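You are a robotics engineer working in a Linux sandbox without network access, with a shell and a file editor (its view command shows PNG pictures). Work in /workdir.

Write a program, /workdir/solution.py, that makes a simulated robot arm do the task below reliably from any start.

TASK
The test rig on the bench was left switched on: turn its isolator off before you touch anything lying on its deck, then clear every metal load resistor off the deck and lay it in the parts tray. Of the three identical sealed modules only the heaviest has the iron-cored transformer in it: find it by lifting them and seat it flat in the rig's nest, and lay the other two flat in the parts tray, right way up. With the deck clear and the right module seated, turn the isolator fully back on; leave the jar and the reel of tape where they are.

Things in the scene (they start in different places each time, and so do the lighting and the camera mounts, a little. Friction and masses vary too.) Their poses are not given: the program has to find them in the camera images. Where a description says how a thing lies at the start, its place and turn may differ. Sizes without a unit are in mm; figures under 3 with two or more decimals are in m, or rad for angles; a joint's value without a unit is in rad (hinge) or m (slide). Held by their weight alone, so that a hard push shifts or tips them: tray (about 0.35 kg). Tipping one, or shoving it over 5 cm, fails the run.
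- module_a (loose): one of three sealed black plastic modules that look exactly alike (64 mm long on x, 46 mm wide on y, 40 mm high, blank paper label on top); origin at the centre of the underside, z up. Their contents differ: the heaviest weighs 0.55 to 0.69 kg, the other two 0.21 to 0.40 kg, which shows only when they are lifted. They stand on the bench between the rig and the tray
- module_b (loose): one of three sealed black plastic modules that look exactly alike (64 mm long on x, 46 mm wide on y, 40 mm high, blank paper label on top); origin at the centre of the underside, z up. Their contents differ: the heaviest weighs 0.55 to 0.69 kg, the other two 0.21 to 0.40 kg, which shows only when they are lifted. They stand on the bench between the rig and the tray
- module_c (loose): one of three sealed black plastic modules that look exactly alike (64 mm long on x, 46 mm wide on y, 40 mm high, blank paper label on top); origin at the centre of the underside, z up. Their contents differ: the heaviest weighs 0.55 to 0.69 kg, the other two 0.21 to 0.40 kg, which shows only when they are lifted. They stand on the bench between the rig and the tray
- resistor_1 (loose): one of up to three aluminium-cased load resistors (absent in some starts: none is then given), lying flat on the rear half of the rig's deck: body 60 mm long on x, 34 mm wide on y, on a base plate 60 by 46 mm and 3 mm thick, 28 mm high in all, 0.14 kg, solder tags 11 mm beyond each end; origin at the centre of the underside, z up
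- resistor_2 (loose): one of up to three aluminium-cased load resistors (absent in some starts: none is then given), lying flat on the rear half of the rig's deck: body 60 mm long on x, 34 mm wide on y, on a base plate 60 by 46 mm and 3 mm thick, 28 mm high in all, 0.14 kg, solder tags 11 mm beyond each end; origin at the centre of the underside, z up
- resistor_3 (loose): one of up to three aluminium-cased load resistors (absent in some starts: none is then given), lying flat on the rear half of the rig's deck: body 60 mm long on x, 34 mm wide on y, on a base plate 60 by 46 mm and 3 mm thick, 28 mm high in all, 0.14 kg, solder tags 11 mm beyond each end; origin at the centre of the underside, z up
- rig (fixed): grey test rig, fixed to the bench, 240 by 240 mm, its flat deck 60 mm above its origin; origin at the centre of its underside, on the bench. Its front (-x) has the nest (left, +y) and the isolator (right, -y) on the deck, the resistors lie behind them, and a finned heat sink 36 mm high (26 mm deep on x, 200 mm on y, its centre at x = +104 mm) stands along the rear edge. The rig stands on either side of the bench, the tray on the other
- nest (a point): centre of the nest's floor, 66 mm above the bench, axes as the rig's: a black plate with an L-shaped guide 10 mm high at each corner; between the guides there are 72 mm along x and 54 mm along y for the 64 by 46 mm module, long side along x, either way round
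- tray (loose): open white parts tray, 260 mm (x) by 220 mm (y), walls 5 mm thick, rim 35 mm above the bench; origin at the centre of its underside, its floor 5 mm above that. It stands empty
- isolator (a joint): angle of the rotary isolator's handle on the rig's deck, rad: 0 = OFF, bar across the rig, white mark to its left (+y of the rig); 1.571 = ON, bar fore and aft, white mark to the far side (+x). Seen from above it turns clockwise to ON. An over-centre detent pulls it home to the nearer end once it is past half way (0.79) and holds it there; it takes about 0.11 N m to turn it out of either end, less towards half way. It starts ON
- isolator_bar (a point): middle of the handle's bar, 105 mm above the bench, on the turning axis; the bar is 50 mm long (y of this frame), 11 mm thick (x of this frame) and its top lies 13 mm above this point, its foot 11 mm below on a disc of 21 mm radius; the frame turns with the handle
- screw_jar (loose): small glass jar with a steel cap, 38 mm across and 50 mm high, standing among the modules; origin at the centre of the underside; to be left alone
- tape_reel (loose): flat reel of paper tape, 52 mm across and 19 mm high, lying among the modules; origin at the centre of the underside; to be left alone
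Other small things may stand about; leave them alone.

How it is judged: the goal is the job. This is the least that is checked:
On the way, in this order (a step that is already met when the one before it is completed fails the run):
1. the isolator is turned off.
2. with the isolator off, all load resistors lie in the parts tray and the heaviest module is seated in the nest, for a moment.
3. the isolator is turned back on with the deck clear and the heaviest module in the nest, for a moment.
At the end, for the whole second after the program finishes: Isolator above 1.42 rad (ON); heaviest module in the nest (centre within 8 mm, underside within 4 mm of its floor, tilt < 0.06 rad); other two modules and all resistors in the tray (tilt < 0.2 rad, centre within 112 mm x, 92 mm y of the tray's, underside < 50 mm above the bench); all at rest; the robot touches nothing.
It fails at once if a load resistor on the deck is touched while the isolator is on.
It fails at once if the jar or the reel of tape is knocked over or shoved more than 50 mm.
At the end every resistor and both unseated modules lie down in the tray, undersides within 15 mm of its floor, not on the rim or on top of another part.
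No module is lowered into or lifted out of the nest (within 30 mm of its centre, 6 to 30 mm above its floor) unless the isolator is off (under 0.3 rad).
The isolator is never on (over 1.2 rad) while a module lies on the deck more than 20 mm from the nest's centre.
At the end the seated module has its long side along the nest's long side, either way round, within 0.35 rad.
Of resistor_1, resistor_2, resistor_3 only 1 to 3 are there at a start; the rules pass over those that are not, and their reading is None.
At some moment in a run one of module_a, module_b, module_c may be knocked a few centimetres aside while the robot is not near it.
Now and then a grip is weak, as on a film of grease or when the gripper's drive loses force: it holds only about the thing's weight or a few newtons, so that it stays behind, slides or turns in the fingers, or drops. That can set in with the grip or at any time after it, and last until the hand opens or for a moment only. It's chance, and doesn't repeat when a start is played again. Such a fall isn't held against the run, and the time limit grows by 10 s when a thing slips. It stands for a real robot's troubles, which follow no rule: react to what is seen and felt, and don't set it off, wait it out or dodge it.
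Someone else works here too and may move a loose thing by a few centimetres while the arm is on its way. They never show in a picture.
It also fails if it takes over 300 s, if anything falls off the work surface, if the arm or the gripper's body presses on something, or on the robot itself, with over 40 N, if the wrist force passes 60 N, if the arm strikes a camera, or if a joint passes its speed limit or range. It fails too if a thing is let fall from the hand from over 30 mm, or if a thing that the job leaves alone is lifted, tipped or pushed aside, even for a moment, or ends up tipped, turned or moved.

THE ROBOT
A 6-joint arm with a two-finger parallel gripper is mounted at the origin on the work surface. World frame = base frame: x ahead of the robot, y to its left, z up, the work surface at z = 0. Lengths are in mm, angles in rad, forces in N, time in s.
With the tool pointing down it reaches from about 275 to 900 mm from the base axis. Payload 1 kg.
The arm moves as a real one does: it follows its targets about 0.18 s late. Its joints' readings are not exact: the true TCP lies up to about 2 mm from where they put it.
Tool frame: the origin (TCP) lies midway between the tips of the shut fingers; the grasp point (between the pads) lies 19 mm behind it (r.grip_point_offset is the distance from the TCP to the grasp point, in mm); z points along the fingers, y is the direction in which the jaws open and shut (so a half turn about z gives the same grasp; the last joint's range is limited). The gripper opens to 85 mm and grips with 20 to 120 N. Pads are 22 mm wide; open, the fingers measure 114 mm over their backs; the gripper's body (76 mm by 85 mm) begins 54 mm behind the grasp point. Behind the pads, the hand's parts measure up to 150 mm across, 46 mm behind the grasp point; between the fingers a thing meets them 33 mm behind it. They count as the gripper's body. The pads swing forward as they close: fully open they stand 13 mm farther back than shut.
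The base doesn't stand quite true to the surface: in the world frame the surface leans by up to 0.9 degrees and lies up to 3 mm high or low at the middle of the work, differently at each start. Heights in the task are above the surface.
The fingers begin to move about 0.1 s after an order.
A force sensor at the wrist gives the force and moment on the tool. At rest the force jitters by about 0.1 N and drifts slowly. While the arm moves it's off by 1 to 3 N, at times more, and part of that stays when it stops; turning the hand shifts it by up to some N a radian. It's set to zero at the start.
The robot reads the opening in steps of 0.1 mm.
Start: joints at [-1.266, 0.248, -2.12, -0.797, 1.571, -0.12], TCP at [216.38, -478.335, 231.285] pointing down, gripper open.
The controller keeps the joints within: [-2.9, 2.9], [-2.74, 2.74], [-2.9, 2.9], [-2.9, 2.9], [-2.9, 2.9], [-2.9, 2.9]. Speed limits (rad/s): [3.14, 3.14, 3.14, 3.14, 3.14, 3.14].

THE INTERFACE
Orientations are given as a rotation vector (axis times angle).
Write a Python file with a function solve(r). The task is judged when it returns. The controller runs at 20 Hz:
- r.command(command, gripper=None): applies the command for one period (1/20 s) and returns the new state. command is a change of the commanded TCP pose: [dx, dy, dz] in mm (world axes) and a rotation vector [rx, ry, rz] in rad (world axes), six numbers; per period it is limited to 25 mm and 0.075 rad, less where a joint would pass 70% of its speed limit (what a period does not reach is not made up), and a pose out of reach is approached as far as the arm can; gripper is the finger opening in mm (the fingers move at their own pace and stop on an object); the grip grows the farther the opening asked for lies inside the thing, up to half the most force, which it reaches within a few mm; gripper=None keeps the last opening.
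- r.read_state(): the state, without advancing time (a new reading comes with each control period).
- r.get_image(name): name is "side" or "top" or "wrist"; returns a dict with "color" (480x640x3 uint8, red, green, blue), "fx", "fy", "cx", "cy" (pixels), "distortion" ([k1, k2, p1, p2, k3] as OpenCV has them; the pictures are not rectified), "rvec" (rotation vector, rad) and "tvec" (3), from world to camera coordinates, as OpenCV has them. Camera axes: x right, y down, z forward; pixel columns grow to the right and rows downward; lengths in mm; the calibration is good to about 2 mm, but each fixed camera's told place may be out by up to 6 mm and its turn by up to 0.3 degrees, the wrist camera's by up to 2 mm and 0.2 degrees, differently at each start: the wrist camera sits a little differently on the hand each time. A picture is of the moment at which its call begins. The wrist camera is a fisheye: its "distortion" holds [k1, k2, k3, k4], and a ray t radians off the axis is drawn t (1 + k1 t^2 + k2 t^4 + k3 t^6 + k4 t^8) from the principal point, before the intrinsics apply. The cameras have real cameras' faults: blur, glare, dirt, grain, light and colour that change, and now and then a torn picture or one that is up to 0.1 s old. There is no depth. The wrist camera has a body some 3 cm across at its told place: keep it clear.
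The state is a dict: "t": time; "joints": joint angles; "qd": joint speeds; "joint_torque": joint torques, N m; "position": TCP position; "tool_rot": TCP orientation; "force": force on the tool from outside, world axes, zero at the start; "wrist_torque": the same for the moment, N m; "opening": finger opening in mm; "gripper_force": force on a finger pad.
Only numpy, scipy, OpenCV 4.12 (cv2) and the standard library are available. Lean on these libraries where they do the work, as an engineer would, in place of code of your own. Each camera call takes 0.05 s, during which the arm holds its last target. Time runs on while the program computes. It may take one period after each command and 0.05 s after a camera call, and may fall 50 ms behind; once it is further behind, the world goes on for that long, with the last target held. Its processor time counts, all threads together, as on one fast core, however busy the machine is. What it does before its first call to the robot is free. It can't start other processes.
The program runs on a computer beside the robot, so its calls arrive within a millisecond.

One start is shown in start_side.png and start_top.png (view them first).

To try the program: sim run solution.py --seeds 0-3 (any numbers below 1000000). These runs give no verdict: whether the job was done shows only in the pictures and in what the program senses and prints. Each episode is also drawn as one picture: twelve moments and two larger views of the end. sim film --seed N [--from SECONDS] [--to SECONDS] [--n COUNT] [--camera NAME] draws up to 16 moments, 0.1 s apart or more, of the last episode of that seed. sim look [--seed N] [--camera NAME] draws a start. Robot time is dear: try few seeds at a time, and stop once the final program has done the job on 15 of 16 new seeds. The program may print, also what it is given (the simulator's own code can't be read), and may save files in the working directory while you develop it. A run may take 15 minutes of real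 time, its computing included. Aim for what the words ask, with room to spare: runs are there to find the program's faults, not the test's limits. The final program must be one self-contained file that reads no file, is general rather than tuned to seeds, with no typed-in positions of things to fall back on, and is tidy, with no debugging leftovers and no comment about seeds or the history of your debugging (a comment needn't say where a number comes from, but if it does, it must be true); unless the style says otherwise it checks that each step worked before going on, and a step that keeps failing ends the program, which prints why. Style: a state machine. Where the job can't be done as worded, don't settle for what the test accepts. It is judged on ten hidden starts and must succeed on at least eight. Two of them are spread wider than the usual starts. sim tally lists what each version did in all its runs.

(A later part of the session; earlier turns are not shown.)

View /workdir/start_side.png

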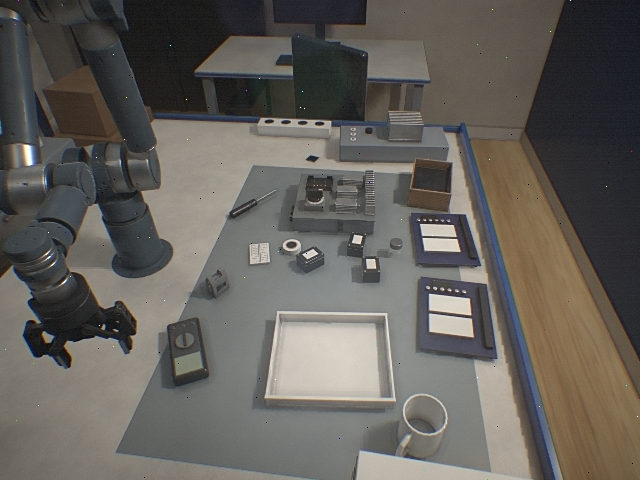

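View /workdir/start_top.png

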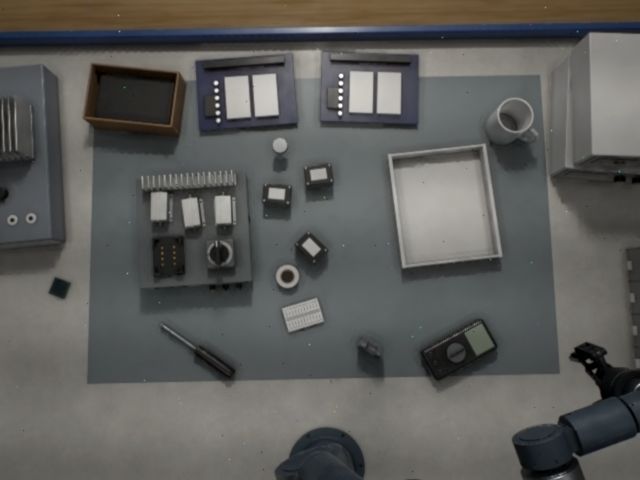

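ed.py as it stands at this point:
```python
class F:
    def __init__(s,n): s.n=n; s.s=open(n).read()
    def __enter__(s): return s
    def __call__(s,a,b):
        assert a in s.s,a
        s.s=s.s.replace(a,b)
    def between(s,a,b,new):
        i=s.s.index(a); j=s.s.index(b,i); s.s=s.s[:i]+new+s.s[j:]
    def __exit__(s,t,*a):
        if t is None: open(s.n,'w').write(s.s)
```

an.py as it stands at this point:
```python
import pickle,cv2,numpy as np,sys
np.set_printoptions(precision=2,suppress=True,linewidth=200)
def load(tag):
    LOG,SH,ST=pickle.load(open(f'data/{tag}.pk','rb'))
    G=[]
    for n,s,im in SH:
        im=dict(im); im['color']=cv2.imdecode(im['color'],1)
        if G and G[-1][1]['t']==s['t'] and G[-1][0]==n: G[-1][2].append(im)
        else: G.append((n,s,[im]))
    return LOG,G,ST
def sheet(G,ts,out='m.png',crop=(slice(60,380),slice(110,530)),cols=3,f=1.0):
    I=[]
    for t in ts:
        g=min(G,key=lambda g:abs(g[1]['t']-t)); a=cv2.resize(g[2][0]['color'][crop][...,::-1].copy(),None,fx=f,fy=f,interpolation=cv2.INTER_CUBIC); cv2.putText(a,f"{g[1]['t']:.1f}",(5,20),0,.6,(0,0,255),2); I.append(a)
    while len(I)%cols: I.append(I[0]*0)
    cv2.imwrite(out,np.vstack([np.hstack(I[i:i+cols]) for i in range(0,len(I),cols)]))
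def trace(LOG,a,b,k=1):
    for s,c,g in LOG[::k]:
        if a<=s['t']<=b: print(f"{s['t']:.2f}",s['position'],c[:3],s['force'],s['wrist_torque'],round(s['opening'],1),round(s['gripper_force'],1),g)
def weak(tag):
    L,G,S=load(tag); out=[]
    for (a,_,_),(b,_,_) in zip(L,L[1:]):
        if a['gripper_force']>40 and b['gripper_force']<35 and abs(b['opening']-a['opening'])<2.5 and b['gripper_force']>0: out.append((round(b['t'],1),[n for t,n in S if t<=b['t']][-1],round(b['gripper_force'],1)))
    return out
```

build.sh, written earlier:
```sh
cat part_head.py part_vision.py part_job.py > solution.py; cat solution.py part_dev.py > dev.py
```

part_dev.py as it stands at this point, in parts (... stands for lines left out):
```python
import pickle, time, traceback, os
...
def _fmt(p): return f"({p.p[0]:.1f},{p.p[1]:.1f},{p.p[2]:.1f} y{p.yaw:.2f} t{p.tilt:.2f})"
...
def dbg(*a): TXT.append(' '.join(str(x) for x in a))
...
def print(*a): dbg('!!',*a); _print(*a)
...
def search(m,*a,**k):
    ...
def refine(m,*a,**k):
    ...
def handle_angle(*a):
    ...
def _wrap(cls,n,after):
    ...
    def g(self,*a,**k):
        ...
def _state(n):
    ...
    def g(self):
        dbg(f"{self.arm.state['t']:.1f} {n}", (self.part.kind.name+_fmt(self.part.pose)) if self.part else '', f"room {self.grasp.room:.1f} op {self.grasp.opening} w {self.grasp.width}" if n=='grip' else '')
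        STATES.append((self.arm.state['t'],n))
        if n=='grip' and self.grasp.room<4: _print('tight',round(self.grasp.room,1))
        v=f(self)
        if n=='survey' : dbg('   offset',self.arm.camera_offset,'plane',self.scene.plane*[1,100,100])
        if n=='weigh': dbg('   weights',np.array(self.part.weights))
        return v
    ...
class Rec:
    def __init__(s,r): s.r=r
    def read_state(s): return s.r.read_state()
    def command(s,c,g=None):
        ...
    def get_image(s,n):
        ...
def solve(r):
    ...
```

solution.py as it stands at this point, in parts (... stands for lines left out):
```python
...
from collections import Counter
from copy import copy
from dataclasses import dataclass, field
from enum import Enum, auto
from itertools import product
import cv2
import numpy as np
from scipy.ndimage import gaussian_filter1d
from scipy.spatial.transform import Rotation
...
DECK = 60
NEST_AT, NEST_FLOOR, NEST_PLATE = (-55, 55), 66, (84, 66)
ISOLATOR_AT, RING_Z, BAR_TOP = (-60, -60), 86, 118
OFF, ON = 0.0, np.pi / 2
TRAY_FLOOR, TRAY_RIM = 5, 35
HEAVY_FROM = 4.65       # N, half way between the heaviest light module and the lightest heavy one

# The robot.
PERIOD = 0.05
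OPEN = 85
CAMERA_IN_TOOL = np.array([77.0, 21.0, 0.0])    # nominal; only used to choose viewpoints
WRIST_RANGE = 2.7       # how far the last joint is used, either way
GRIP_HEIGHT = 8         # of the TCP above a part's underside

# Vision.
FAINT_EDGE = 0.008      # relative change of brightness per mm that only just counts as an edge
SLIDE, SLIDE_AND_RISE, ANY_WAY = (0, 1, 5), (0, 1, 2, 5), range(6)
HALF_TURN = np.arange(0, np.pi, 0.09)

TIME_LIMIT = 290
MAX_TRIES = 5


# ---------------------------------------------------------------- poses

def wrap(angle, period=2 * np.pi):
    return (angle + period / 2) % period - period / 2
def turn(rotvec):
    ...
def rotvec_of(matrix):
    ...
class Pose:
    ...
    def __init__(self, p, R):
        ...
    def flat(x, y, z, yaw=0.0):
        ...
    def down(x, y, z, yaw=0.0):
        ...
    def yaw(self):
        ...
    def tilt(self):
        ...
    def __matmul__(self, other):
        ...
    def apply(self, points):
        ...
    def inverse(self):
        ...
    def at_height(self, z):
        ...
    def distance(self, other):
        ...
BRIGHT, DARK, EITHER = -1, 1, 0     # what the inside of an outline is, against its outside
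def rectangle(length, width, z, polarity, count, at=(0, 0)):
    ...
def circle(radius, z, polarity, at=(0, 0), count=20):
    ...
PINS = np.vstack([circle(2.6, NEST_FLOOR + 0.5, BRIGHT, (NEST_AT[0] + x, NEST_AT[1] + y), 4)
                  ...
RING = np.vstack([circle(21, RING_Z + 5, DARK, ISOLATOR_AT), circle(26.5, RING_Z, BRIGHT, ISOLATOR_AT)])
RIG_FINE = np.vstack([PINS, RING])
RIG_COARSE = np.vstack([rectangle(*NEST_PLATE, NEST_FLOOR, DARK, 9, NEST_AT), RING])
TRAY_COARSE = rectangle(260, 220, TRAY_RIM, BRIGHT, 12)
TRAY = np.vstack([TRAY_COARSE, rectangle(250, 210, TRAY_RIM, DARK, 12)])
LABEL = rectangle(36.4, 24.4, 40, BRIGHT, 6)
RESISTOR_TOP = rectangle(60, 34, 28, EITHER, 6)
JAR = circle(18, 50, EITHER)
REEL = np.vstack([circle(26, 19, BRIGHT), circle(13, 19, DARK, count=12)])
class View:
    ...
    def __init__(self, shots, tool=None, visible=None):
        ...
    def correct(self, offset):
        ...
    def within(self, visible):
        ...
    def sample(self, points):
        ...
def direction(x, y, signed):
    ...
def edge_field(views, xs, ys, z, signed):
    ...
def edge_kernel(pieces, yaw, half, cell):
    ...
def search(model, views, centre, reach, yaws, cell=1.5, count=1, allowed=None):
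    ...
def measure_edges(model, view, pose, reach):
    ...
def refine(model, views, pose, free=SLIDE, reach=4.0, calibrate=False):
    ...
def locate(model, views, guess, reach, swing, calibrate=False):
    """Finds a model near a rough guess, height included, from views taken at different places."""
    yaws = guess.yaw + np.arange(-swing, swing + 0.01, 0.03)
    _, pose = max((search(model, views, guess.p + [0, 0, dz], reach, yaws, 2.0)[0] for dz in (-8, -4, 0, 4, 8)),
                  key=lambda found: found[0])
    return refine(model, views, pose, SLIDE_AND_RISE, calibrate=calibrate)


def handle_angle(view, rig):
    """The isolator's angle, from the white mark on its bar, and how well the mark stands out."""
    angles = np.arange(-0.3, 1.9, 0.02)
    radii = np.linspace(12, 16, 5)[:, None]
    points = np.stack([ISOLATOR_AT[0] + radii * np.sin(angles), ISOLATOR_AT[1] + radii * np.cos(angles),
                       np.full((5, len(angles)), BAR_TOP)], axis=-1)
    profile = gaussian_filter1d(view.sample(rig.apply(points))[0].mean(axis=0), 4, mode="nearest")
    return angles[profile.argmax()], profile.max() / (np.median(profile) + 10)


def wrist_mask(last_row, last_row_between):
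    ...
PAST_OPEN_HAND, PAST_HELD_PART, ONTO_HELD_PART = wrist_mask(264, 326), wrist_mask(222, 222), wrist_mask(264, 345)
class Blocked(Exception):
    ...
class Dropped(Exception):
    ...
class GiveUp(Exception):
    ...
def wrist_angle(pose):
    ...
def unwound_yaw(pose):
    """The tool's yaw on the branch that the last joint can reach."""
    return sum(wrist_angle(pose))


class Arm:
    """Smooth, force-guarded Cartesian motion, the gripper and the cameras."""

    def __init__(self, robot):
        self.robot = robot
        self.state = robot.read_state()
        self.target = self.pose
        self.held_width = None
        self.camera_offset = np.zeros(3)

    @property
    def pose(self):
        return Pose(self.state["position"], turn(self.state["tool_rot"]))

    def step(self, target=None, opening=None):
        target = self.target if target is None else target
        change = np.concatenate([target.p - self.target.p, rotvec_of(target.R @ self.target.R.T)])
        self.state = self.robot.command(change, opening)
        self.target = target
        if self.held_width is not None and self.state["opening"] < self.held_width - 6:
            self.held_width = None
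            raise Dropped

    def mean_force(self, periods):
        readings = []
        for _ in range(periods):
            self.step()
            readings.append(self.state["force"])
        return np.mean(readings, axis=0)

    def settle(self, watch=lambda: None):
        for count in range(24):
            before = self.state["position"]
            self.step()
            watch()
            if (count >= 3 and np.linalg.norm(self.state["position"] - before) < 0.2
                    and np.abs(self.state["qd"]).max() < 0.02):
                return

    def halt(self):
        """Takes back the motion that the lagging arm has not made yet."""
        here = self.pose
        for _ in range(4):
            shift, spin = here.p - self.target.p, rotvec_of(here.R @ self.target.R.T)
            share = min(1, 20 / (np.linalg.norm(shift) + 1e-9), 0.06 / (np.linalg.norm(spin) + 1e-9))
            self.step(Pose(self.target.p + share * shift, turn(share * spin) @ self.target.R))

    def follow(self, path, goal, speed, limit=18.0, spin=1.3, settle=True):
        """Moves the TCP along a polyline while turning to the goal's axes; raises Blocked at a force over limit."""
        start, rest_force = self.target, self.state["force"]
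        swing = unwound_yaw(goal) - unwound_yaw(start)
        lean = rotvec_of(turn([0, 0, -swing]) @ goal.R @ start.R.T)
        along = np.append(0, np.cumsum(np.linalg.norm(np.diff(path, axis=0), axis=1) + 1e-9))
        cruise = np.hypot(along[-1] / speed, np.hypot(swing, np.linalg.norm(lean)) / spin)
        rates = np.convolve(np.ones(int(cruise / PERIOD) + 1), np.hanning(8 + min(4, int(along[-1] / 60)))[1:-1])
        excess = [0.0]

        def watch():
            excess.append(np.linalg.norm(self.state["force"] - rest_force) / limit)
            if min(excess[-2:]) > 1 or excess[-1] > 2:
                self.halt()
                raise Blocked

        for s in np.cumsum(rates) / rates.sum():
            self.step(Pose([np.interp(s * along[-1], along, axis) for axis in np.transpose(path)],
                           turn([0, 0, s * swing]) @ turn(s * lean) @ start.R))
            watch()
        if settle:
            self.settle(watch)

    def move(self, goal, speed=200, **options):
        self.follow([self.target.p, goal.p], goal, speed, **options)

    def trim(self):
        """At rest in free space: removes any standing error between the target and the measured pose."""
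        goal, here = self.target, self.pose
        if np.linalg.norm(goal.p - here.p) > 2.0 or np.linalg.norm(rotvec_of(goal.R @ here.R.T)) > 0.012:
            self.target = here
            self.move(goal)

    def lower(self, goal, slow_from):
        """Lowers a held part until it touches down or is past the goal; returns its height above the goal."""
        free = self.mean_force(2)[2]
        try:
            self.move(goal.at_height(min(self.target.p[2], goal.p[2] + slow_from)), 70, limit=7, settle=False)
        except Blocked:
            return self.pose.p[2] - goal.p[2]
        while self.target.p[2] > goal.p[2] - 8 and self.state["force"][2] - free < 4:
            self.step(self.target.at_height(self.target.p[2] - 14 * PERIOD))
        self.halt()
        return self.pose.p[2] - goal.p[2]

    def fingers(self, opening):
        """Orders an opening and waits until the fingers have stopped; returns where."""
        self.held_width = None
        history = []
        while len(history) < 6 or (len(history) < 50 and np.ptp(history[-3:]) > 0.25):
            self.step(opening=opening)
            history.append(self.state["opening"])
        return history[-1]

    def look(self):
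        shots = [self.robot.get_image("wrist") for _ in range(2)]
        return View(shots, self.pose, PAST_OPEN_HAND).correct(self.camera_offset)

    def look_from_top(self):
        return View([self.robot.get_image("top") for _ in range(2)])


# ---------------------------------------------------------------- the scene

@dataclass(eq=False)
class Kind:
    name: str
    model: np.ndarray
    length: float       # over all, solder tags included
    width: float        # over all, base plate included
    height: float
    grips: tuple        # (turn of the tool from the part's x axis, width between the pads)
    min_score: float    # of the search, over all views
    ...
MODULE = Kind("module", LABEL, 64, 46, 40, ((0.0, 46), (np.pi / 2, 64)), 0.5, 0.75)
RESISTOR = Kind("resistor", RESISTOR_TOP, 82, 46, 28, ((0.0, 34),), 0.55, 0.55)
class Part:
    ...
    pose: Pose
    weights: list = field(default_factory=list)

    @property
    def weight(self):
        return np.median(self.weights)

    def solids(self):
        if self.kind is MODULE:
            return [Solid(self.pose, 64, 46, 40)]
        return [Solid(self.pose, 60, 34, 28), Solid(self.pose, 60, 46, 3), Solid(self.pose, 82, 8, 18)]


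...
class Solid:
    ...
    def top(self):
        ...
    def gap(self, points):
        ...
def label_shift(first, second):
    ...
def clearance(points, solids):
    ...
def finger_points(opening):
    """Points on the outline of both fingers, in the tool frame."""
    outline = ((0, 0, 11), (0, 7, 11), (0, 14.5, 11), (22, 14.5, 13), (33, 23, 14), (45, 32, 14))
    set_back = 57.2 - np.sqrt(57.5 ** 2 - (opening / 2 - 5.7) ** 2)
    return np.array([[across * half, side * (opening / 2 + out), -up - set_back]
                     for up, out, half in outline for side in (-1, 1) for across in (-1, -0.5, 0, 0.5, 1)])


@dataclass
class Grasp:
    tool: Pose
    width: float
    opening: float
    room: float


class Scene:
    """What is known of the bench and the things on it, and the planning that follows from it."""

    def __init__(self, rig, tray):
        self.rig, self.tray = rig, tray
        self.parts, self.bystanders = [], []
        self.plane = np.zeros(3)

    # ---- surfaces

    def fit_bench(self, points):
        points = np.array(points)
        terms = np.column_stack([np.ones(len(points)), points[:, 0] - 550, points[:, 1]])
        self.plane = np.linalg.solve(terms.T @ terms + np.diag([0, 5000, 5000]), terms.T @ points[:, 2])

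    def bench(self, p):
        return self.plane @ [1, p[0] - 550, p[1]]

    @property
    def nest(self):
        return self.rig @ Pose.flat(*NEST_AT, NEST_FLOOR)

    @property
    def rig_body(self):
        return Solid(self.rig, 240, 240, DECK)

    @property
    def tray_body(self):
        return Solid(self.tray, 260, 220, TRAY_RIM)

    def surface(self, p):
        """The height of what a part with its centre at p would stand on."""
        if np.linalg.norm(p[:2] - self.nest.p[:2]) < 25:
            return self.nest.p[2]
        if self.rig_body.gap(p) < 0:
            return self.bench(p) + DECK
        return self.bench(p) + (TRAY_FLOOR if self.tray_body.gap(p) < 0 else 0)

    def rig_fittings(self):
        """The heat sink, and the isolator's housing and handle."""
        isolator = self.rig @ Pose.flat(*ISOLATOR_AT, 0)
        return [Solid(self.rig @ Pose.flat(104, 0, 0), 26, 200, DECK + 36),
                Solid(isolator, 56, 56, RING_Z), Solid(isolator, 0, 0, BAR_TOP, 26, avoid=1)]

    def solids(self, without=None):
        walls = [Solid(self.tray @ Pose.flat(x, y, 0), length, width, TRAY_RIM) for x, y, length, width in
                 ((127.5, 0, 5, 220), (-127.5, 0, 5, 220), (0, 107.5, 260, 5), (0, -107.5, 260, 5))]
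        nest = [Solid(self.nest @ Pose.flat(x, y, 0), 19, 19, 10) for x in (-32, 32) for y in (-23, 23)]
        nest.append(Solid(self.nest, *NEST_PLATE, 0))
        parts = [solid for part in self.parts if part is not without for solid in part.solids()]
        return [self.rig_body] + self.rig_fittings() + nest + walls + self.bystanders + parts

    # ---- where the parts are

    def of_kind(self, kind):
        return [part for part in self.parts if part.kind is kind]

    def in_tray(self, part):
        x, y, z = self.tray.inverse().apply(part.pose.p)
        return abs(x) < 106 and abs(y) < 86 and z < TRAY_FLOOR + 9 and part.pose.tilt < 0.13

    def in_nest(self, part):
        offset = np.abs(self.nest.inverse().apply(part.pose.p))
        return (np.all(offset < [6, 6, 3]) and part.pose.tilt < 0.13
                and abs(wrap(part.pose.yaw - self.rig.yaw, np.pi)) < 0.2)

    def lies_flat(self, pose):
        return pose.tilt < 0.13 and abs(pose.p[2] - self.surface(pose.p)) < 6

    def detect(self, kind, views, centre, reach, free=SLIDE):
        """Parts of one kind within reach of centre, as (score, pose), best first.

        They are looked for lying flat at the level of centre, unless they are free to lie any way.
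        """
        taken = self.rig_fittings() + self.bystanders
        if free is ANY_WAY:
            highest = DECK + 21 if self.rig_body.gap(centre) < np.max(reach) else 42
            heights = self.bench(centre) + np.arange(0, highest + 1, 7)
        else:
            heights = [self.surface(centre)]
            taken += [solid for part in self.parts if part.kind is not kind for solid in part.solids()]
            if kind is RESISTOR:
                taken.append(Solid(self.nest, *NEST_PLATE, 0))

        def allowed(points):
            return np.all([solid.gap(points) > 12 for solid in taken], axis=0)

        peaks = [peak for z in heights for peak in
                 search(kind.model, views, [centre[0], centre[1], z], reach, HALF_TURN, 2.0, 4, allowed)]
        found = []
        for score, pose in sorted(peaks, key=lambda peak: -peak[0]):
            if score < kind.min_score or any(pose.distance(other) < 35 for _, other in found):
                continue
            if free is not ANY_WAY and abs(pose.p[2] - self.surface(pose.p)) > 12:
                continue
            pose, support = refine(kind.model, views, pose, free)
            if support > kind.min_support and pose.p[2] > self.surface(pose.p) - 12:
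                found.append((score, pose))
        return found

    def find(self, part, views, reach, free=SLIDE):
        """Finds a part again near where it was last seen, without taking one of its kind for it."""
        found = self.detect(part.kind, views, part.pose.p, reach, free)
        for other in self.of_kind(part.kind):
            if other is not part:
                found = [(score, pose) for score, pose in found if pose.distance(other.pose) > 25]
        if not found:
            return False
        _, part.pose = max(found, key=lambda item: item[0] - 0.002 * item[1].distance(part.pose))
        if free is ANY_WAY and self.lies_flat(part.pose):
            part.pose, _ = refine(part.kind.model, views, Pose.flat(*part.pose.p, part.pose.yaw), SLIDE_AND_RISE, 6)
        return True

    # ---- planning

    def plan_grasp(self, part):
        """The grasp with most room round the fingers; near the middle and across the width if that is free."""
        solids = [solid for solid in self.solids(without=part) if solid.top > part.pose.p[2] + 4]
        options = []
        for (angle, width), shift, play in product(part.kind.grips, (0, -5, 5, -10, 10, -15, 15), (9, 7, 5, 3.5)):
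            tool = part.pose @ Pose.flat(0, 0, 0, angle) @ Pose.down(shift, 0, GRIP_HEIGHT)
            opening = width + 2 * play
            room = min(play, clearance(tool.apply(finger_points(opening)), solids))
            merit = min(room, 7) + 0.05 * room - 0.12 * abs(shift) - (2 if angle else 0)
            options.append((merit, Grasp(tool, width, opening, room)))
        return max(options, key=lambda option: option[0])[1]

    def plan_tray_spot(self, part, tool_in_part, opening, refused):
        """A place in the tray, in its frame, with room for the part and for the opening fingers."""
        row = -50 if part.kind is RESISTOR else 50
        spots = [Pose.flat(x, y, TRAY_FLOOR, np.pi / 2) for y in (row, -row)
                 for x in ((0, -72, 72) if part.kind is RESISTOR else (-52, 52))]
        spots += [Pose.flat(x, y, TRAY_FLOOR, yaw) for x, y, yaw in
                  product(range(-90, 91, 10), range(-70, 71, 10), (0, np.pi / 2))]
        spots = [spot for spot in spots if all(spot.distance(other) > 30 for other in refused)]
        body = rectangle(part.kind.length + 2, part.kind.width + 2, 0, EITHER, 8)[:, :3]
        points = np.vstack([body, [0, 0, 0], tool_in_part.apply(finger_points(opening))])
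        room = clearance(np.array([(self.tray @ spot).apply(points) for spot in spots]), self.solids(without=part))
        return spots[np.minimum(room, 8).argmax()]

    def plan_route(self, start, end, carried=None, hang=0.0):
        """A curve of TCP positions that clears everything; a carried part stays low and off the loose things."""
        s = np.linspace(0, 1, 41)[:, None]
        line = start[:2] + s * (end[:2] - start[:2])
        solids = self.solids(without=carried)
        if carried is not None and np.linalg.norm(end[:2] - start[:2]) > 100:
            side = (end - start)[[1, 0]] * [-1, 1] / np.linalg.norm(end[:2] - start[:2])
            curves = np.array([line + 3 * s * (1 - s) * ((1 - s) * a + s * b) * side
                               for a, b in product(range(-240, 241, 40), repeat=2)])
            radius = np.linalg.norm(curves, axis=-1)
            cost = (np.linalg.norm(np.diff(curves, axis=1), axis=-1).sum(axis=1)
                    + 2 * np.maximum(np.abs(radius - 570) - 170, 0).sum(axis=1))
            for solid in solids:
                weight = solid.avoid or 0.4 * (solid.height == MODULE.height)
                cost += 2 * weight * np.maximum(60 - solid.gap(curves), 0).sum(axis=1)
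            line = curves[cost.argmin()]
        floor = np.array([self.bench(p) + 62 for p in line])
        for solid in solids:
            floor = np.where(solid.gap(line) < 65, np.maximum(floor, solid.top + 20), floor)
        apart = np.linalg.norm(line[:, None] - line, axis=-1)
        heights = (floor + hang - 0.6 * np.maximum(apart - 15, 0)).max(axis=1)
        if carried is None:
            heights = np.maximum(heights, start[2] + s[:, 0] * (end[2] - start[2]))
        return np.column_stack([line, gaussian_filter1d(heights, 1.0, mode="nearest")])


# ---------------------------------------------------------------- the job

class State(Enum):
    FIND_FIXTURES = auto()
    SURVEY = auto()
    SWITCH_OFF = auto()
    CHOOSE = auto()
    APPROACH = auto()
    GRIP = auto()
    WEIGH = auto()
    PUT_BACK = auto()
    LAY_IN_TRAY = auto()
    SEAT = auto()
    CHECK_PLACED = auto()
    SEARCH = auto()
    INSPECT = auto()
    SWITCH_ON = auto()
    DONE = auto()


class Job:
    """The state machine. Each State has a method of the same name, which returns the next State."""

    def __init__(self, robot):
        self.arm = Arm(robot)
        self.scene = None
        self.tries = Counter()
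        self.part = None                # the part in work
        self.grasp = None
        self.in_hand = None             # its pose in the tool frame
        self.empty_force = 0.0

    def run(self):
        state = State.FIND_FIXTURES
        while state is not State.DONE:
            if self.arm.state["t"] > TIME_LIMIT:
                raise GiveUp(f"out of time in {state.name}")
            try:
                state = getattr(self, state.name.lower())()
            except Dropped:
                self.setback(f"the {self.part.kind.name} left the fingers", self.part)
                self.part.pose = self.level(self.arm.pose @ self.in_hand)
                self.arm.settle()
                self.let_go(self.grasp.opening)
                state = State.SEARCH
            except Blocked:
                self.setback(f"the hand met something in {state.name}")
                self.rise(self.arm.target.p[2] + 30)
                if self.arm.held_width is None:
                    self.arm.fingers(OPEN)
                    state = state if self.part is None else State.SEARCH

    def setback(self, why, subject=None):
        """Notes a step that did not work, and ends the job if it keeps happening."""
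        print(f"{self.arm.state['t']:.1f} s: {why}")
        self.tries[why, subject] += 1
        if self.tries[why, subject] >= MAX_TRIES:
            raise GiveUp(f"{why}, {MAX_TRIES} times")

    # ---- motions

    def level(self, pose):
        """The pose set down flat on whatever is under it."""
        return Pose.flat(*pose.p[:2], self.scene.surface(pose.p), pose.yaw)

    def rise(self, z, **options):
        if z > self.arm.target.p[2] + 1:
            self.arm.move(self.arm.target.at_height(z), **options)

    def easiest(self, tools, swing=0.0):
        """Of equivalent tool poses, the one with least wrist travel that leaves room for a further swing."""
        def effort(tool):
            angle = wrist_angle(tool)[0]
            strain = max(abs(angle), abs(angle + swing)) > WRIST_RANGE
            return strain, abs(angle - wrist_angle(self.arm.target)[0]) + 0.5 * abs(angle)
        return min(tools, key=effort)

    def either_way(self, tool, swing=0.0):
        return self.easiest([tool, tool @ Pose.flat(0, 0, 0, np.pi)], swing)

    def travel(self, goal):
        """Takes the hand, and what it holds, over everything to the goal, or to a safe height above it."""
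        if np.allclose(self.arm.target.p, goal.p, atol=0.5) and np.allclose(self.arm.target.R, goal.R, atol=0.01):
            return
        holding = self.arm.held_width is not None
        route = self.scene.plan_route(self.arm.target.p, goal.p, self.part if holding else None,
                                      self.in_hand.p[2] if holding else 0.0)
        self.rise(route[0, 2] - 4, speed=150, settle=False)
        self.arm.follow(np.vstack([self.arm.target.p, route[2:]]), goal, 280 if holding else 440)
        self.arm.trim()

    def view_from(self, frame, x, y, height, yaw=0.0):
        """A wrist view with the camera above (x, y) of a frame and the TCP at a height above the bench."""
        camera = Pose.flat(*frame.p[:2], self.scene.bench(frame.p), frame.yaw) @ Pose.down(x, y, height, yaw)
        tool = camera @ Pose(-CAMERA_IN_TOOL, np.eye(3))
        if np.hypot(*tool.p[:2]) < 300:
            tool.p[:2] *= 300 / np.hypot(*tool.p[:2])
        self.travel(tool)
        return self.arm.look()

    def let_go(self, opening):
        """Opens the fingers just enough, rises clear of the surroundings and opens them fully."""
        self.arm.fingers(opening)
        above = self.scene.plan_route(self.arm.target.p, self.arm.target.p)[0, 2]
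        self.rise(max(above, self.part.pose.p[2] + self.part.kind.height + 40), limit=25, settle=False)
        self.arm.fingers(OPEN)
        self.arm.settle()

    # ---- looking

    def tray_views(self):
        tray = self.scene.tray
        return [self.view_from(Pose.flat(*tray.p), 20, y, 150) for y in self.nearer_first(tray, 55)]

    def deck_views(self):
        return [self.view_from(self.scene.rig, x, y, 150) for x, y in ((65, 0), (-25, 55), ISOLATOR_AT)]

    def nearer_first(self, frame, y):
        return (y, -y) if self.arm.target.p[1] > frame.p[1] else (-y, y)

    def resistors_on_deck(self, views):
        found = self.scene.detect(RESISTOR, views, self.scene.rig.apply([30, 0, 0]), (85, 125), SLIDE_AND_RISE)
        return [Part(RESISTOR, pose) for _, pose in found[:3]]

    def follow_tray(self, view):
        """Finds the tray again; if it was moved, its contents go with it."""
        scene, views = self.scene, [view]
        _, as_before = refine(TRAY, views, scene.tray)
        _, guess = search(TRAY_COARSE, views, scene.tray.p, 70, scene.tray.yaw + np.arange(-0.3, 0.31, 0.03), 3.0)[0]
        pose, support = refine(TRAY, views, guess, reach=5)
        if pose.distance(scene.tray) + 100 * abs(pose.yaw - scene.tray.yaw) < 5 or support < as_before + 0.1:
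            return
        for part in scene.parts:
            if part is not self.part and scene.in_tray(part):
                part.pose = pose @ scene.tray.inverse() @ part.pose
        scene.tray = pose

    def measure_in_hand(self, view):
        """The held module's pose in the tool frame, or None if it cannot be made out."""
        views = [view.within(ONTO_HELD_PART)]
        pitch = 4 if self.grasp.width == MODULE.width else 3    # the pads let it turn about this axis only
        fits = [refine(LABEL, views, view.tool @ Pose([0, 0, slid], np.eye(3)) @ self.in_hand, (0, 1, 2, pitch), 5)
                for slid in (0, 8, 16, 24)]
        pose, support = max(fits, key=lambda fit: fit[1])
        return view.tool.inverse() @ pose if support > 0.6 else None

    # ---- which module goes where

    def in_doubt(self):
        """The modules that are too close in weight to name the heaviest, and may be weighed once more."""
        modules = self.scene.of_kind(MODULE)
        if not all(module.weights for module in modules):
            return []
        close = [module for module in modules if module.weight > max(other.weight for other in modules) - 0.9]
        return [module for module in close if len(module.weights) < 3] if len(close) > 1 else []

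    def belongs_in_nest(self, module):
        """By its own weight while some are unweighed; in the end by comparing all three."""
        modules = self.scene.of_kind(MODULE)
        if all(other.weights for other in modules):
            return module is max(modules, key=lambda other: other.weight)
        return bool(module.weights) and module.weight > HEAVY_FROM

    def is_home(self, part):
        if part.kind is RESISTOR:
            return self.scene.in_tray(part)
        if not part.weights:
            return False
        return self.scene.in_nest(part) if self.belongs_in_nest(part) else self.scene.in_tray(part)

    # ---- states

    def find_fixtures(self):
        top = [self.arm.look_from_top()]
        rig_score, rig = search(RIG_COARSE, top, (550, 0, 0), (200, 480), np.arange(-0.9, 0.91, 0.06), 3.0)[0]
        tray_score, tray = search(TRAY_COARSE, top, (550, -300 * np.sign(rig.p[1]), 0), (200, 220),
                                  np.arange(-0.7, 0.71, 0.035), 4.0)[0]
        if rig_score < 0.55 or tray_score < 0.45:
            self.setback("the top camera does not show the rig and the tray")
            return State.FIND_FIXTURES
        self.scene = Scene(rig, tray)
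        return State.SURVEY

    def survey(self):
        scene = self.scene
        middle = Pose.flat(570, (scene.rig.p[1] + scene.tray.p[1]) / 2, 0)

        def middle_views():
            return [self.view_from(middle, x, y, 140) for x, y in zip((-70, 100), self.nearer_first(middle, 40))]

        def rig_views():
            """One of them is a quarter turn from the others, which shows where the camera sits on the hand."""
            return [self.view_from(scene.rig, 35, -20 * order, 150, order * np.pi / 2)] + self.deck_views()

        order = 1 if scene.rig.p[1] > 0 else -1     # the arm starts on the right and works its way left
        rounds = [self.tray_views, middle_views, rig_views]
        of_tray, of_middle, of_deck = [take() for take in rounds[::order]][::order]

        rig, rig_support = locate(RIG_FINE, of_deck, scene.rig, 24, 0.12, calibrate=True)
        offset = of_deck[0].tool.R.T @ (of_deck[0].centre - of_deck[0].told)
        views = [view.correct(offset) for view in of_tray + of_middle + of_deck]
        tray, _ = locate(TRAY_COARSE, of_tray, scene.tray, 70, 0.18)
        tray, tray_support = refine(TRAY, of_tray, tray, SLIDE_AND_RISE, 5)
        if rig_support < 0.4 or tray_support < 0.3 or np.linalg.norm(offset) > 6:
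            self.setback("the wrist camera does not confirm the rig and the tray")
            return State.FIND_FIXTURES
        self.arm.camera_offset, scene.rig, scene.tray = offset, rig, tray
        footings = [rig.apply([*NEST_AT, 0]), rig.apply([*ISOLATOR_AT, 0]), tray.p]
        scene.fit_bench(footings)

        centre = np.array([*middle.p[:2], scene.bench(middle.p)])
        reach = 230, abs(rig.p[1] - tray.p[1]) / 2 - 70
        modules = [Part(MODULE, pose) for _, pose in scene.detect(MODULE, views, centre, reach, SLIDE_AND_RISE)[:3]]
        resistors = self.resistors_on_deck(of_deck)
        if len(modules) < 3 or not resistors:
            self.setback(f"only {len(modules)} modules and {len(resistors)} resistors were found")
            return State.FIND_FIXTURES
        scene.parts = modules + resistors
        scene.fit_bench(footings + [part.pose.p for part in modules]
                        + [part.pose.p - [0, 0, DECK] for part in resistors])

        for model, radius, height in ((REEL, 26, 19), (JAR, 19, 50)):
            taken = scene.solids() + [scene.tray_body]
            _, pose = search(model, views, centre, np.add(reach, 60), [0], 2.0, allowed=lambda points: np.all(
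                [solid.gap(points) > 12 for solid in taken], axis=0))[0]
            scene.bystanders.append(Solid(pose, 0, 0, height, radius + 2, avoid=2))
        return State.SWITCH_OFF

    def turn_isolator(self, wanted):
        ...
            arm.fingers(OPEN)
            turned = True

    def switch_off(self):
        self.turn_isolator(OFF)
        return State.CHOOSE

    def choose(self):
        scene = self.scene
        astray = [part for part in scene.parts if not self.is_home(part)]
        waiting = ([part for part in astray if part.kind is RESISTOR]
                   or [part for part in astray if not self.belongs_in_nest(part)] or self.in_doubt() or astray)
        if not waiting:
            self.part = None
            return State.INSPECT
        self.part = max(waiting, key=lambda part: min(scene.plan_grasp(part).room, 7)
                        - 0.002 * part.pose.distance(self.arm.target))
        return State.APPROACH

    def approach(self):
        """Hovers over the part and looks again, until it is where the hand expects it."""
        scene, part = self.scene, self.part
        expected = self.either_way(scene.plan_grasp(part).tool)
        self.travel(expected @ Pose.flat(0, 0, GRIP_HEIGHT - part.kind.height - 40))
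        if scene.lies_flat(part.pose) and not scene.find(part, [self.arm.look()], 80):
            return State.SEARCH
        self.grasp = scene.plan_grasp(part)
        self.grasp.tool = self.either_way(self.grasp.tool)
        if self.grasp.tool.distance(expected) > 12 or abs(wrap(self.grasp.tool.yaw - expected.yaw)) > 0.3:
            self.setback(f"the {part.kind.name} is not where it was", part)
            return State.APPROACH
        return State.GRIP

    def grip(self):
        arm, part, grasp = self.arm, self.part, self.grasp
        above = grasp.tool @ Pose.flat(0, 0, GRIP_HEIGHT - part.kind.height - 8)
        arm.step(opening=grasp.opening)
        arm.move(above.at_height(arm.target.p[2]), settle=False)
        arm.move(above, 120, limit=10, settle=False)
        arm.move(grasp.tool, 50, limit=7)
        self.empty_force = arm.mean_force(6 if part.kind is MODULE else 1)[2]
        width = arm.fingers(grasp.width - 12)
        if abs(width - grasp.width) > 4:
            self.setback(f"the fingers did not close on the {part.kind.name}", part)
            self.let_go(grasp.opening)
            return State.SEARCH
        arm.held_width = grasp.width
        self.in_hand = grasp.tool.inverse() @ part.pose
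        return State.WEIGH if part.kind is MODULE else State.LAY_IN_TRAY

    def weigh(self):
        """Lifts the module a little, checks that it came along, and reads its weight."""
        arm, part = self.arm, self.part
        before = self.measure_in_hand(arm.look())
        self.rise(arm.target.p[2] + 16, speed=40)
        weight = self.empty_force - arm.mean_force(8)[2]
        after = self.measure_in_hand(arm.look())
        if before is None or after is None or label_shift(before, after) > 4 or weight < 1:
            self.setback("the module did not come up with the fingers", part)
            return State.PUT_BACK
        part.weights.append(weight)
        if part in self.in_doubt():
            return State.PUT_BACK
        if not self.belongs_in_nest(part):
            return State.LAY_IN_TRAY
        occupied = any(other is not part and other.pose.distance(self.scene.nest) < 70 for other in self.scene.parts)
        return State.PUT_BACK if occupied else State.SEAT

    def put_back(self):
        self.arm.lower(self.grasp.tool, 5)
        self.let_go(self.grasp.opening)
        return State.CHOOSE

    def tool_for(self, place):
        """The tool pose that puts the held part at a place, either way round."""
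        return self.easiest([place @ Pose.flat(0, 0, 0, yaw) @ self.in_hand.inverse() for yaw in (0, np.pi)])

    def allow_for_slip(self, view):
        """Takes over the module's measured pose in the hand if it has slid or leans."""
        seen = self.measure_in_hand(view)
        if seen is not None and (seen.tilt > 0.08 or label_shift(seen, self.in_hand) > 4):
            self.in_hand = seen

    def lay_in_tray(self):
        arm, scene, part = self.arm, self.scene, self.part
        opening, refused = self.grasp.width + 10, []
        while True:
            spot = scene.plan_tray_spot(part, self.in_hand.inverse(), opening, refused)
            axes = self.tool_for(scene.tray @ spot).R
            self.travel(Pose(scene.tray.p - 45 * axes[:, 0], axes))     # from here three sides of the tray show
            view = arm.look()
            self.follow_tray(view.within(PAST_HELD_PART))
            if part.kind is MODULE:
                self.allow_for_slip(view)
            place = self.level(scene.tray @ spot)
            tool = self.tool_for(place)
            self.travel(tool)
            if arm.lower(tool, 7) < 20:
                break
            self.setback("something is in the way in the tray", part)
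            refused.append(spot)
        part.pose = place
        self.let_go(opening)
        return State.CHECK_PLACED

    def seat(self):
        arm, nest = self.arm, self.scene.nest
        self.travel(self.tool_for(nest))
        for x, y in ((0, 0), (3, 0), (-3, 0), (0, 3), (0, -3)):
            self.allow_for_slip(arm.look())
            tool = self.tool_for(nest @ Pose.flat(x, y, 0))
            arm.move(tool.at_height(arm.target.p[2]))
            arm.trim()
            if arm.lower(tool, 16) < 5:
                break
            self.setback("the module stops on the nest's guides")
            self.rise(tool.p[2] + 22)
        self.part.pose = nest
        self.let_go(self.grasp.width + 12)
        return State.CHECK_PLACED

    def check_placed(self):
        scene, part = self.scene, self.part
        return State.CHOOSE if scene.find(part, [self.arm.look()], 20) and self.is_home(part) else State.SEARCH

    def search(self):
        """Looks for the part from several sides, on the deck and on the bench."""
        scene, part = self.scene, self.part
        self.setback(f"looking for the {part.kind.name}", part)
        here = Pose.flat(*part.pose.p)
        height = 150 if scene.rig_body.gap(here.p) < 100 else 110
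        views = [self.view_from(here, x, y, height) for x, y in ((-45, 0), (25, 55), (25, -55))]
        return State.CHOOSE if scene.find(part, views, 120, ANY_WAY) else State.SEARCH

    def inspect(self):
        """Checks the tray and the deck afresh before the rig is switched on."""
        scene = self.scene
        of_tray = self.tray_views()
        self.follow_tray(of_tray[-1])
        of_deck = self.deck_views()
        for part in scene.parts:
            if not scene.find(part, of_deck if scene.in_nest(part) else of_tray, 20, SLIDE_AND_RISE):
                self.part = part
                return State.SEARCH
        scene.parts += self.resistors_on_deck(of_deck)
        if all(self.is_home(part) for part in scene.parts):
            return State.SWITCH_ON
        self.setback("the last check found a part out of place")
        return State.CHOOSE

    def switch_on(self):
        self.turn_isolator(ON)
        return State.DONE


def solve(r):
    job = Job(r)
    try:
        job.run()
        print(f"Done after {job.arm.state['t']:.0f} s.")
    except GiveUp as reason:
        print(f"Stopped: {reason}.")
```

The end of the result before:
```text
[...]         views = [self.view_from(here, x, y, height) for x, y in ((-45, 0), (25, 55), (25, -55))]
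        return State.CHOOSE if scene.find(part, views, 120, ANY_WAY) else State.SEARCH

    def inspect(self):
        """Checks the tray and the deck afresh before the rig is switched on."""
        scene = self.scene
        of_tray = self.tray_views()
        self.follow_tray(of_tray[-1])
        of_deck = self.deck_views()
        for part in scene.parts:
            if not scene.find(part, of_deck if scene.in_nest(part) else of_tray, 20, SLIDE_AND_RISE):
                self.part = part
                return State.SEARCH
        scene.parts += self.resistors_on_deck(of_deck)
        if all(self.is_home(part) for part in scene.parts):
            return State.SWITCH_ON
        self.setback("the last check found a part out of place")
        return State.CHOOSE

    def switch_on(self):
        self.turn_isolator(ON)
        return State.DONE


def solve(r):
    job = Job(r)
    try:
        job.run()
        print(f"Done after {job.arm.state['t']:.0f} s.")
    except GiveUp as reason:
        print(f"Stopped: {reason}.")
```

```bash
cd /workdir; python3 - <<'E'
from ed import F
with F('part_head.py') as r:
    r("GRIP_HEIGHT = 8         # of the TCP above a part's underside\n","MID_REACH = 560         # distance from the base at which the work is centred\nFIRM_GRIP = 35          # N on a pad; a sound grip gives about 60\n")
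    r("HALF_TURN = np.arange(0, np.pi, 0.09)\n","HALF_TURN = np.arange(0, np.pi, 0.09)\nPLAUSIBLE, CONVINCING = 0.42, 0.66      # search scores: for a part where one is expected, and elsewhere\n")
    r("MAX_TRIES = 5","MAX_TRIES = 6")
with F('part_vision.py') as r:
    r("JAR = ","RESISTOR_UNDERSIDE = rectangle(60, 46, 28, EITHER, 6)\nJAR = ")
with F('part_job.py') as r:
    r.between("    min_score: float","    def solids(self):",'''    grip_height: float  # of the TCP above the underside
    min_support: float  # share of the model's edges that the best view must show


MODULE = Kind("module", LABEL, 64, 46, 40, ((0.0, 46), (np.pi / 2, 64)), 11, 0.82)
RESISTOR = Kind("resistor", RESISTOR_TOP, 82, 46, 28, ((0.0, 34),), 8, 0.45)


@dataclass(eq=False)
class Part:
    kind: Kind
    pose: Pose
    weights: list = field(default_factory=list)
    blocked_grips: list = field(default_factory=list)
    located: bool = False       # its pose comes from a search from several sides, and it has not been touched since

    @property
    def weight(self):
        """The largest reading, as a module that slips can only read too light."""
        return max(self.weights)

    def fills(self, pose):
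        """Whether this part takes up the place of a pose."""
        return self.pose.distance(pose) < 25 and pose.p[2] < self.pose.p[2] + self.kind.height - 8

''')
    r("return [Solid(self.pose, 64, 46, 40)]","return [Solid(self.pose, 64, 46, 40, avoid=0.4)]")
    r('''                weight = solid.avoid or 0.4 * (solid.height == MODULE.height)
                cost += 2 * weight *''','''                cost += 2 * solid.avoid *''')
    r('''    opening: float
    room: float
''','''    opening: float
    room: float
    angle: float
    shift: float
''')
    r("points[:, 0] - 550","points[:, 0] - MID_REACH"); r("p[0] - 550","p[0] - MID_REACH"); r("radius - 570","radius - MID_REACH")
    r("(550, 0, 0), (200, 480), np","(MID_REACH, 0, 0), (220, 480),\n                                np"); r("(550, -300 * np.sign(rig.p[1]), 0), (200, 220)","(MID_REACH, -300 * np.sign(rig.p[1]), 0), (220, 220)")
    r("Pose.flat(570, (scene","Pose.flat(MID_REACH, (scene"); r("zip((-70, 100)","zip((-60, 110)")
    r("offset < [6, 6, 3]","offset < [6, 6, 3.5]")
    r("if score < kind.min_score or","if score < PLAUSIBLE or")
    r("any(pose.distance(other) < 35 for _, other in found)","any(np.linalg.norm(pose.p - other.p) < 35 for _, other in found)")
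    r.between("    def find(self","    # ---- planning",'''    def find(self, part, views, reach, free=SLIDE):
        """Finds a part again near where it was last seen, and notes any module that was knocked towards it."""
        found = self.detect(part.kind, views, part.pose.p, reach, free)
        others = [other for other in self.parts if other is not part]
        candidates = [(score - 0.002 * pose.distance(part.pose), pose) for score, pose in found
                      if (score > CONVINCING or pose.distance(part.pose) < 12)
                      and not any(other.fills(pose) for other in others)]
        if not candidates:
            return False
        part.pose, *spare = [pose for _, pose in sorted(candidates, key=lambda item: -item[0])]
        if free is ANY_WAY and self.lies_flat(part.pose):
            part.pose, _ = refine(part.kind.model, views, Pose.flat(*part.pose.p, part.pose.yaw), SLIDE_AND_RISE, 6)
        if part.kind is MODULE and spare and not part.fills(spare[0]):
            missing = [other for other in others if other.kind is MODULE and other.pose.distance(spare[0]) < 110
                       and not any(other.fills(pose) for _, pose in found)]
            if missing:
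                min(missing, key=lambda other: other.pose.distance(spare[0])).pose = spare[0]
        return True

''')
    r("Pose.down(shift, 0, GRIP_HEIGHT)","Pose.down(shift, 0, part.kind.grip_height)")
    r('''            options.append((merit, Grasp(tool, width, opening, room)))''','''            merit -= sum(2 + 2 * (grasp.shift == shift) for grasp in part.blocked_grips if grasp.angle == angle)
            options.append((merit, Grasp(tool, width, opening, room, angle, shift)))''')
    r("    WEIGH = auto()","    LIFT = auto()")
    r("    SEARCH = auto()\n","    SEARCH = auto()\n    NOTE_DROP = auto()\n    BACK_OFF = auto()\n")
    r.between("        self.scene = None","    def setback",'''        self.start = self.arm.pose
        self.scene = None
        self.tries = Counter()
        self.interrupted = None         # the state in which the hand last met something
        self.part = None                # the part in work
        self.grasp = None
        self.in_hand = None             # the held part's pose in the tool frame
        self.extra_lift = 0.0           # added to the carrying height once the held part has brushed something
        self.empty_force = 0.0          # vertical force just before the fingers closed

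    def run(self):
        state = State.FIND_FIXTURES
        while state is not State.DONE:
            if self.arm.state["t"] > TIME_LIMIT:
                raise GiveUp(f"out of time in {state.name}")
            try:
                state = getattr(self, state.name.lower())()
            except Dropped:
                state = State.NOTE_DROP
            except Blocked:
                self.setback(f"the hand met something in {state.name}")
                if state is not State.BACK_OFF:
                    self.interrupted = state
                state = State.BACK_OFF

''')
    r.between('        """Of equivalent tool poses','    def either_way','''        """Of equivalent tool poses, the best for the wrist (also after a further swing) and for its camera."""
        def effort(tool):
            angle = wrist_angle(tool)[0]
            strained = max(abs(angle), abs(angle + swing)) > WRIST_RANGE
            camera_outside = abs(tool.apply(CAMERA_IN_TOOL)[1]) > 470      # tall equipment stands at the sides
            return strained, camera_outside, abs(angle - wrist_angle(self.arm.target)[0]) + 0.5 * abs(angle)
        return min(tools, key=effort)

''')
    r("self.in_hand.p[2] if holding else 0.0","self.in_hand.p[2] + self.extra_lift if holding else 0.0")
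    r("for _, pose in found[:3]]","for score, pose in found[:3] if score > CONVINCING]")
    r('''        fits = [refine(LABEL, views, view.tool @ Pose([0, 0, slid], np.eye(3)) @ self.in_hand, (0, 1, 2, pitch), 5)
                for slid in (0, 8, 16, 24)]
        pose, support = max(fits, key=lambda fit: fit[1])
        return view.tool.inverse() @ pose if support > 0.6 else None''','''        best, best_support = None, 0.6
        for lean, slid in product((0, -0.3, 0.3), (0, 8, 16, 24)):
            guess = view.tool @ Pose([0, 0, slid], turn([0, lean, 0])) @ self.in_hand
            pose, support = refine(LABEL, views, guess, (0, 1, 2, pitch), 5)
            if support > best_support + 0.05:
                best, best_support = view.tool.inverse() @ pose, support
            if best_support > 0.9:
                break
        return best''')
    r.between("    def in_doubt","    def belongs_in_nest",'''    def in_doubt(self):
        """The modules to weigh a second time, because the first readings do not single out a heavy one."""
        modules = self.scene.of_kind(MODULE)
        if not all(module.weights for module in modules):
            return []
        second, first = sorted(module.weight for module in modules)[-2:]
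        if first > HEAVY_FROM and first - second > 0.8:
            return []
        return [module for module in modules if len(module.weights) < 2]

''')
    r('''    def find_fixtures(self):
''','''    def find_fixtures(self):
        if self.scene is not None:
            self.travel(self.start)     # out of the top camera's view
''')
    r.between("    def choose(self):","    def put_back",'''    def choose(self):
        """Picks the next part: one the fingers fit round, resistors before modules, the heavy module last."""
        def priority(part):
            room = self.scene.plan_grasp(part).room
            return (min(room, 0), part.kind is RESISTOR, not self.belongs_in_nest(part),
                    min(room, 7) - 0.002 * part.pose.distance(self.arm.target))

        waiting = [part for part in self.scene.parts if not self.is_home(part) or part in self.in_doubt()]
        self.part = max(waiting, key=priority, default=None)
        return State.INSPECT if self.part is None else State.APPROACH

    def approach(self):
        """Hovers over the part and looks again, until it is where the hand expects it."""
        scene, part = self.scene, self.part
        expected = self.either_way(scene.plan_grasp(part).tool)
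        self.travel(self.above(expected, 40))
        if scene.lies_flat(part.pose) and not scene.find(part, [self.arm.look()], 80) and not part.located:
            return State.SEARCH
        self.grasp = scene.plan_grasp(part)
        self.grasp.tool = self.either_way(self.grasp.tool)
        if self.grasp.tool.distance(expected) > 12 or abs(wrap(self.grasp.tool.yaw - expected.yaw)) > 0.3:
            self.setback(f"the {part.kind.name} or a neighbour is not where it was", part)
            return State.APPROACH
        return State.GRIP

    def grip(self):
        arm, part, grasp = self.arm, self.part, self.grasp
        part.located = False
        above = self.above(grasp.tool, 8)
        arm.step(opening=grasp.opening)
        arm.move(above.at_height(arm.target.p[2]), settle=False)
        arm.move(above, 120, limit=10, settle=False)
        arm.move(grasp.tool, 50, limit=7)
        self.empty_force = arm.mean_force(6)[2]
        width = arm.fingers(grasp.width - 12)
        if abs(width - grasp.width) > 4:
            self.setback(f"the fingers did not close on the {part.kind.name}", part)
            part.blocked_grips.append(grasp)
            self.let_go(grasp.opening)
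            return State.SEARCH
        arm.held_width = grasp.width
        self.in_hand = grasp.tool.inverse() @ part.pose
        self.extra_lift = 0.0
        return State.LIFT

    def lift(self):
        """Lifts the part a little, checks that the grip holds it, and reads its weight."""
        arm, part = self.arm, self.part
        before = self.measure_in_hand(arm.look()) if part.kind is MODULE else None
        self.rise(arm.target.p[2] + 15, speed=45)
        weight = self.empty_force - arm.mean_force(8 if part.kind is MODULE else 3)[2]
        holds = weight > 0.5 and arm.state["gripper_force"] > FIRM_GRIP
        if holds and before is not None:
            after = self.measure_in_hand(arm.look())
            holds = after is not None and label_shift(before, after) < 4
        if not holds:
            self.setback(f"the grip on the {part.kind.name} is weak", part)
            return State.PUT_BACK
        if part.kind is MODULE:
            part.weights.append(weight)
        if part in self.in_doubt():
            return State.PUT_BACK
        if not self.belongs_in_nest(part):
            return State.LAY_IN_TRAY
        occupied = any(other is not part and other.pose.distance(self.scene.nest) < 60 for other in self.scene.parts)
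        return State.PUT_BACK if occupied else State.SEAT

''')
    r('''    def belongs_in_nest(self, module):''','''    def belongs_in_nest(self, part):''')
    r('''            return module is max(modules, key=lambda other: other.weight)
        return bool(module.weights) and module.weight > HEAVY_FROM''','''            return part is max(modules, key=lambda module: module.weight)
        return bool(part.weights) and part.weight > HEAVY_FROM''')
    r("if all(other.weights for other in modules):","if all(module.weights for module in modules):")
    r('''        if part.kind is RESISTOR:
            return self.scene.in_tray(part)
        if not part.weights:
            return False''','''        if part.kind is MODULE and not part.weights:
            return False''')
    # move the two helpers to the motions section
    i=r.s.index("    def tool_for"); j=r.s.index("    def allow_for_slip"); k=r.s.index("    def lay_in_tray")
    tool_for,slip=r.s[i:j],r.s[j:k]; r.s=r.s[:i]+r.s[k:]
    r("    def travel(self, goal):",'''    def above(self, grip, gap):
        """A gripping pose drawn back along the fingers until the TCP is a gap above the part."""
        return grip @ Pose.flat(0, 0, self.part.kind.grip_height - self.part.kind.height - gap)

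'''+tool_for+"    def travel(self, goal):")
    r("    # ---- which module goes where",slip+"    # ---- which module goes where")
    r("opening, refused = self.grasp.width + 10, []","opening, refused, last_height = self.grasp.width + 10, [], np.inf")
    r('''            if arm.lower(tool, 7) < 20:
                break
            self.setback("something is in the way in the tray", part)
            refused.append(spot)''','''            height = arm.lower(tool, 7)
            if height < 20 or abs(height - last_height) < 4:    # as early in two places: the part hangs low
                break
            self.setback("something is in the way in the tray", part)
            refused.append(spot)
            last_height = height''')
    r('''        for x, y in ((0, 0), (3, 0), (-3, 0), (0, 3), (0, -3)):
            self.allow''','''        for x, y in ((0, 0), (3, 0), (-3, 0), (0, 3), (0, -3)):
            self.rise(self.tool_for(nest).p[2] + 22)
            self.allow''')
    r('''                break
            self.setback("the module stops on the nest's guides")
            self.rise(tool.p[2] + 22)
''','''                break
        else:
            self.setback("the module stops short of the nest's floor")
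''')
    r.between("    def search(self):","    def inspect",'''    def search(self):
        """Looks for the part from several sides and at all heights, more widely each time it is not found."""
        scene, part = self.scene, self.part
        self.setback(f"looking for the {part.kind.name}", part)
        here = Pose.flat(*part.pose.p)
        for spread in (1.0, 1.6):
            views = [self.view_from(here, x * spread, y * spread, 145) for x, y in ((-45, 0), (25, 55), (25, -55))]
            if scene.find(part, views, 120 * spread, ANY_WAY):
                break
        else:
            raise GiveUp(f"a {part.kind.name} is lost, or has fallen over and cannot be stood up again")
        if part.kind is RESISTOR and upside_down(part.pose, views):
            raise GiveUp("a resistor has landed upside down and cannot be turned over")
        part.located = True
        return State.CHOOSE

    def note_drop(self):
        self.part.pose = self.level(self.arm.pose @ self.in_hand)
        self.setback(f"the {self.part.kind.name} left the fingers", self.part)
        self.arm.settle()
        self.let_go(self.grasp.opening)
        return State.SEARCH

    def back_off(self):
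        """Rises away from an unexpected contact, then takes up the interrupted step again."""
        self.rise(self.arm.target.p[2] + 35, limit=30)
        if self.arm.held_width is not None:
            self.extra_lift += 15
            return self.interrupted
        self.arm.fingers(OPEN)
        if self.interrupted is State.GRIP:
            self.part.blocked_grips.append(self.grasp)
        return self.interrupted if self.part is None else State.SEARCH

''')
    r('''            if not scene.find(part, of_deck if scene.in_nest(part) else of_tray, 20, SLIDE_AND_RISE):''','''            views = of_deck if scene.in_nest(part) else of_tray
            if not scene.find(part, views, 20, SLIDE_AND_RISE) and not part.located:''')
with F('part_vision.py') as r:
    r("def handle_angle(",'''def upside_down(resistor, views):
    """Whether a resistor found at this pose shows its base plate rather than its narrower top."""
    as_upright = refine(RESISTOR_TOP, views, resistor, SLIDE_AND_RISE)[1]
    as_inverted = max(refine(RESISTOR_UNDERSIDE, views, resistor @ Pose.flat(0, y, 0), SLIDE_AND_RISE)[1]
                      for y in (-6, 6))
    return as_inverted > max(as_upright + 0.1, 0.85)


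def handle_angle(''')
with F('part_dev.py') as r:
    r("if n=='weigh'","if n=='lift'")
E
sh build.sh; cat > t6.py <<'E'
from an import *
from solution import *
import solution
def views(tag,ts,off):
    L,G,S=load(tag); V=[]
    for t in ts:
        g=min(G,key=lambda g:abs(g[1]['t']-t)); s=g[1]; V.append(View(g[2],Pose(s['position'],turn(s['tool_rot'])),PAST_OPEN_HAND).correct(np.array(off)))
    return V
for tag,ts,off,p in ((213,(32.3,33.4,34.6),(.7,.3,0),(495,78.4,5,2.55)),(213,(44.5,45.6,46.8),(.7,.3,0),(501.1,84.2,5,2.55)),(2157,(35.5,36.6,37.8),(-1,-.2,0),(630.5,-144.8,-3.4,1.6)),(3233,(33.7,34.8,36),(0,-.3,0),(544.7,-294.8,61.7,2.67))):
    V=views(tag,ts,off); p=Pose.flat(*p)
    print(upside_down(p,V),refine(RESISTOR_TOP,V,p,SLIDE_AND_RISE)[1],[refine(RESISTOR_UNDERSIDE,V,p@Pose.flat(0,y,0),SLIDE_AND_RISE)[1] for y in(-6,6)])
E
python3 t6.py; python3 -m pyflakes solution.py 2>&1 | head; awk 'length>120' solution.py
```

```text
True 0.7646021833091741 [np.float64(0.6727109999332151), np.float64(0.9913258629708018)]
True 0.7762872542248078 [np.float64(0.5887332350778883), np.float64(0.9934944192911429)]
False 0.9861875189452006 [np.float64(0.8189855690944018), np.float64(0.8416719248205475)]
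False 0.9896815675066589 [np.float64(0.8198997428616313), np.float64(0.719156044228535)]
```

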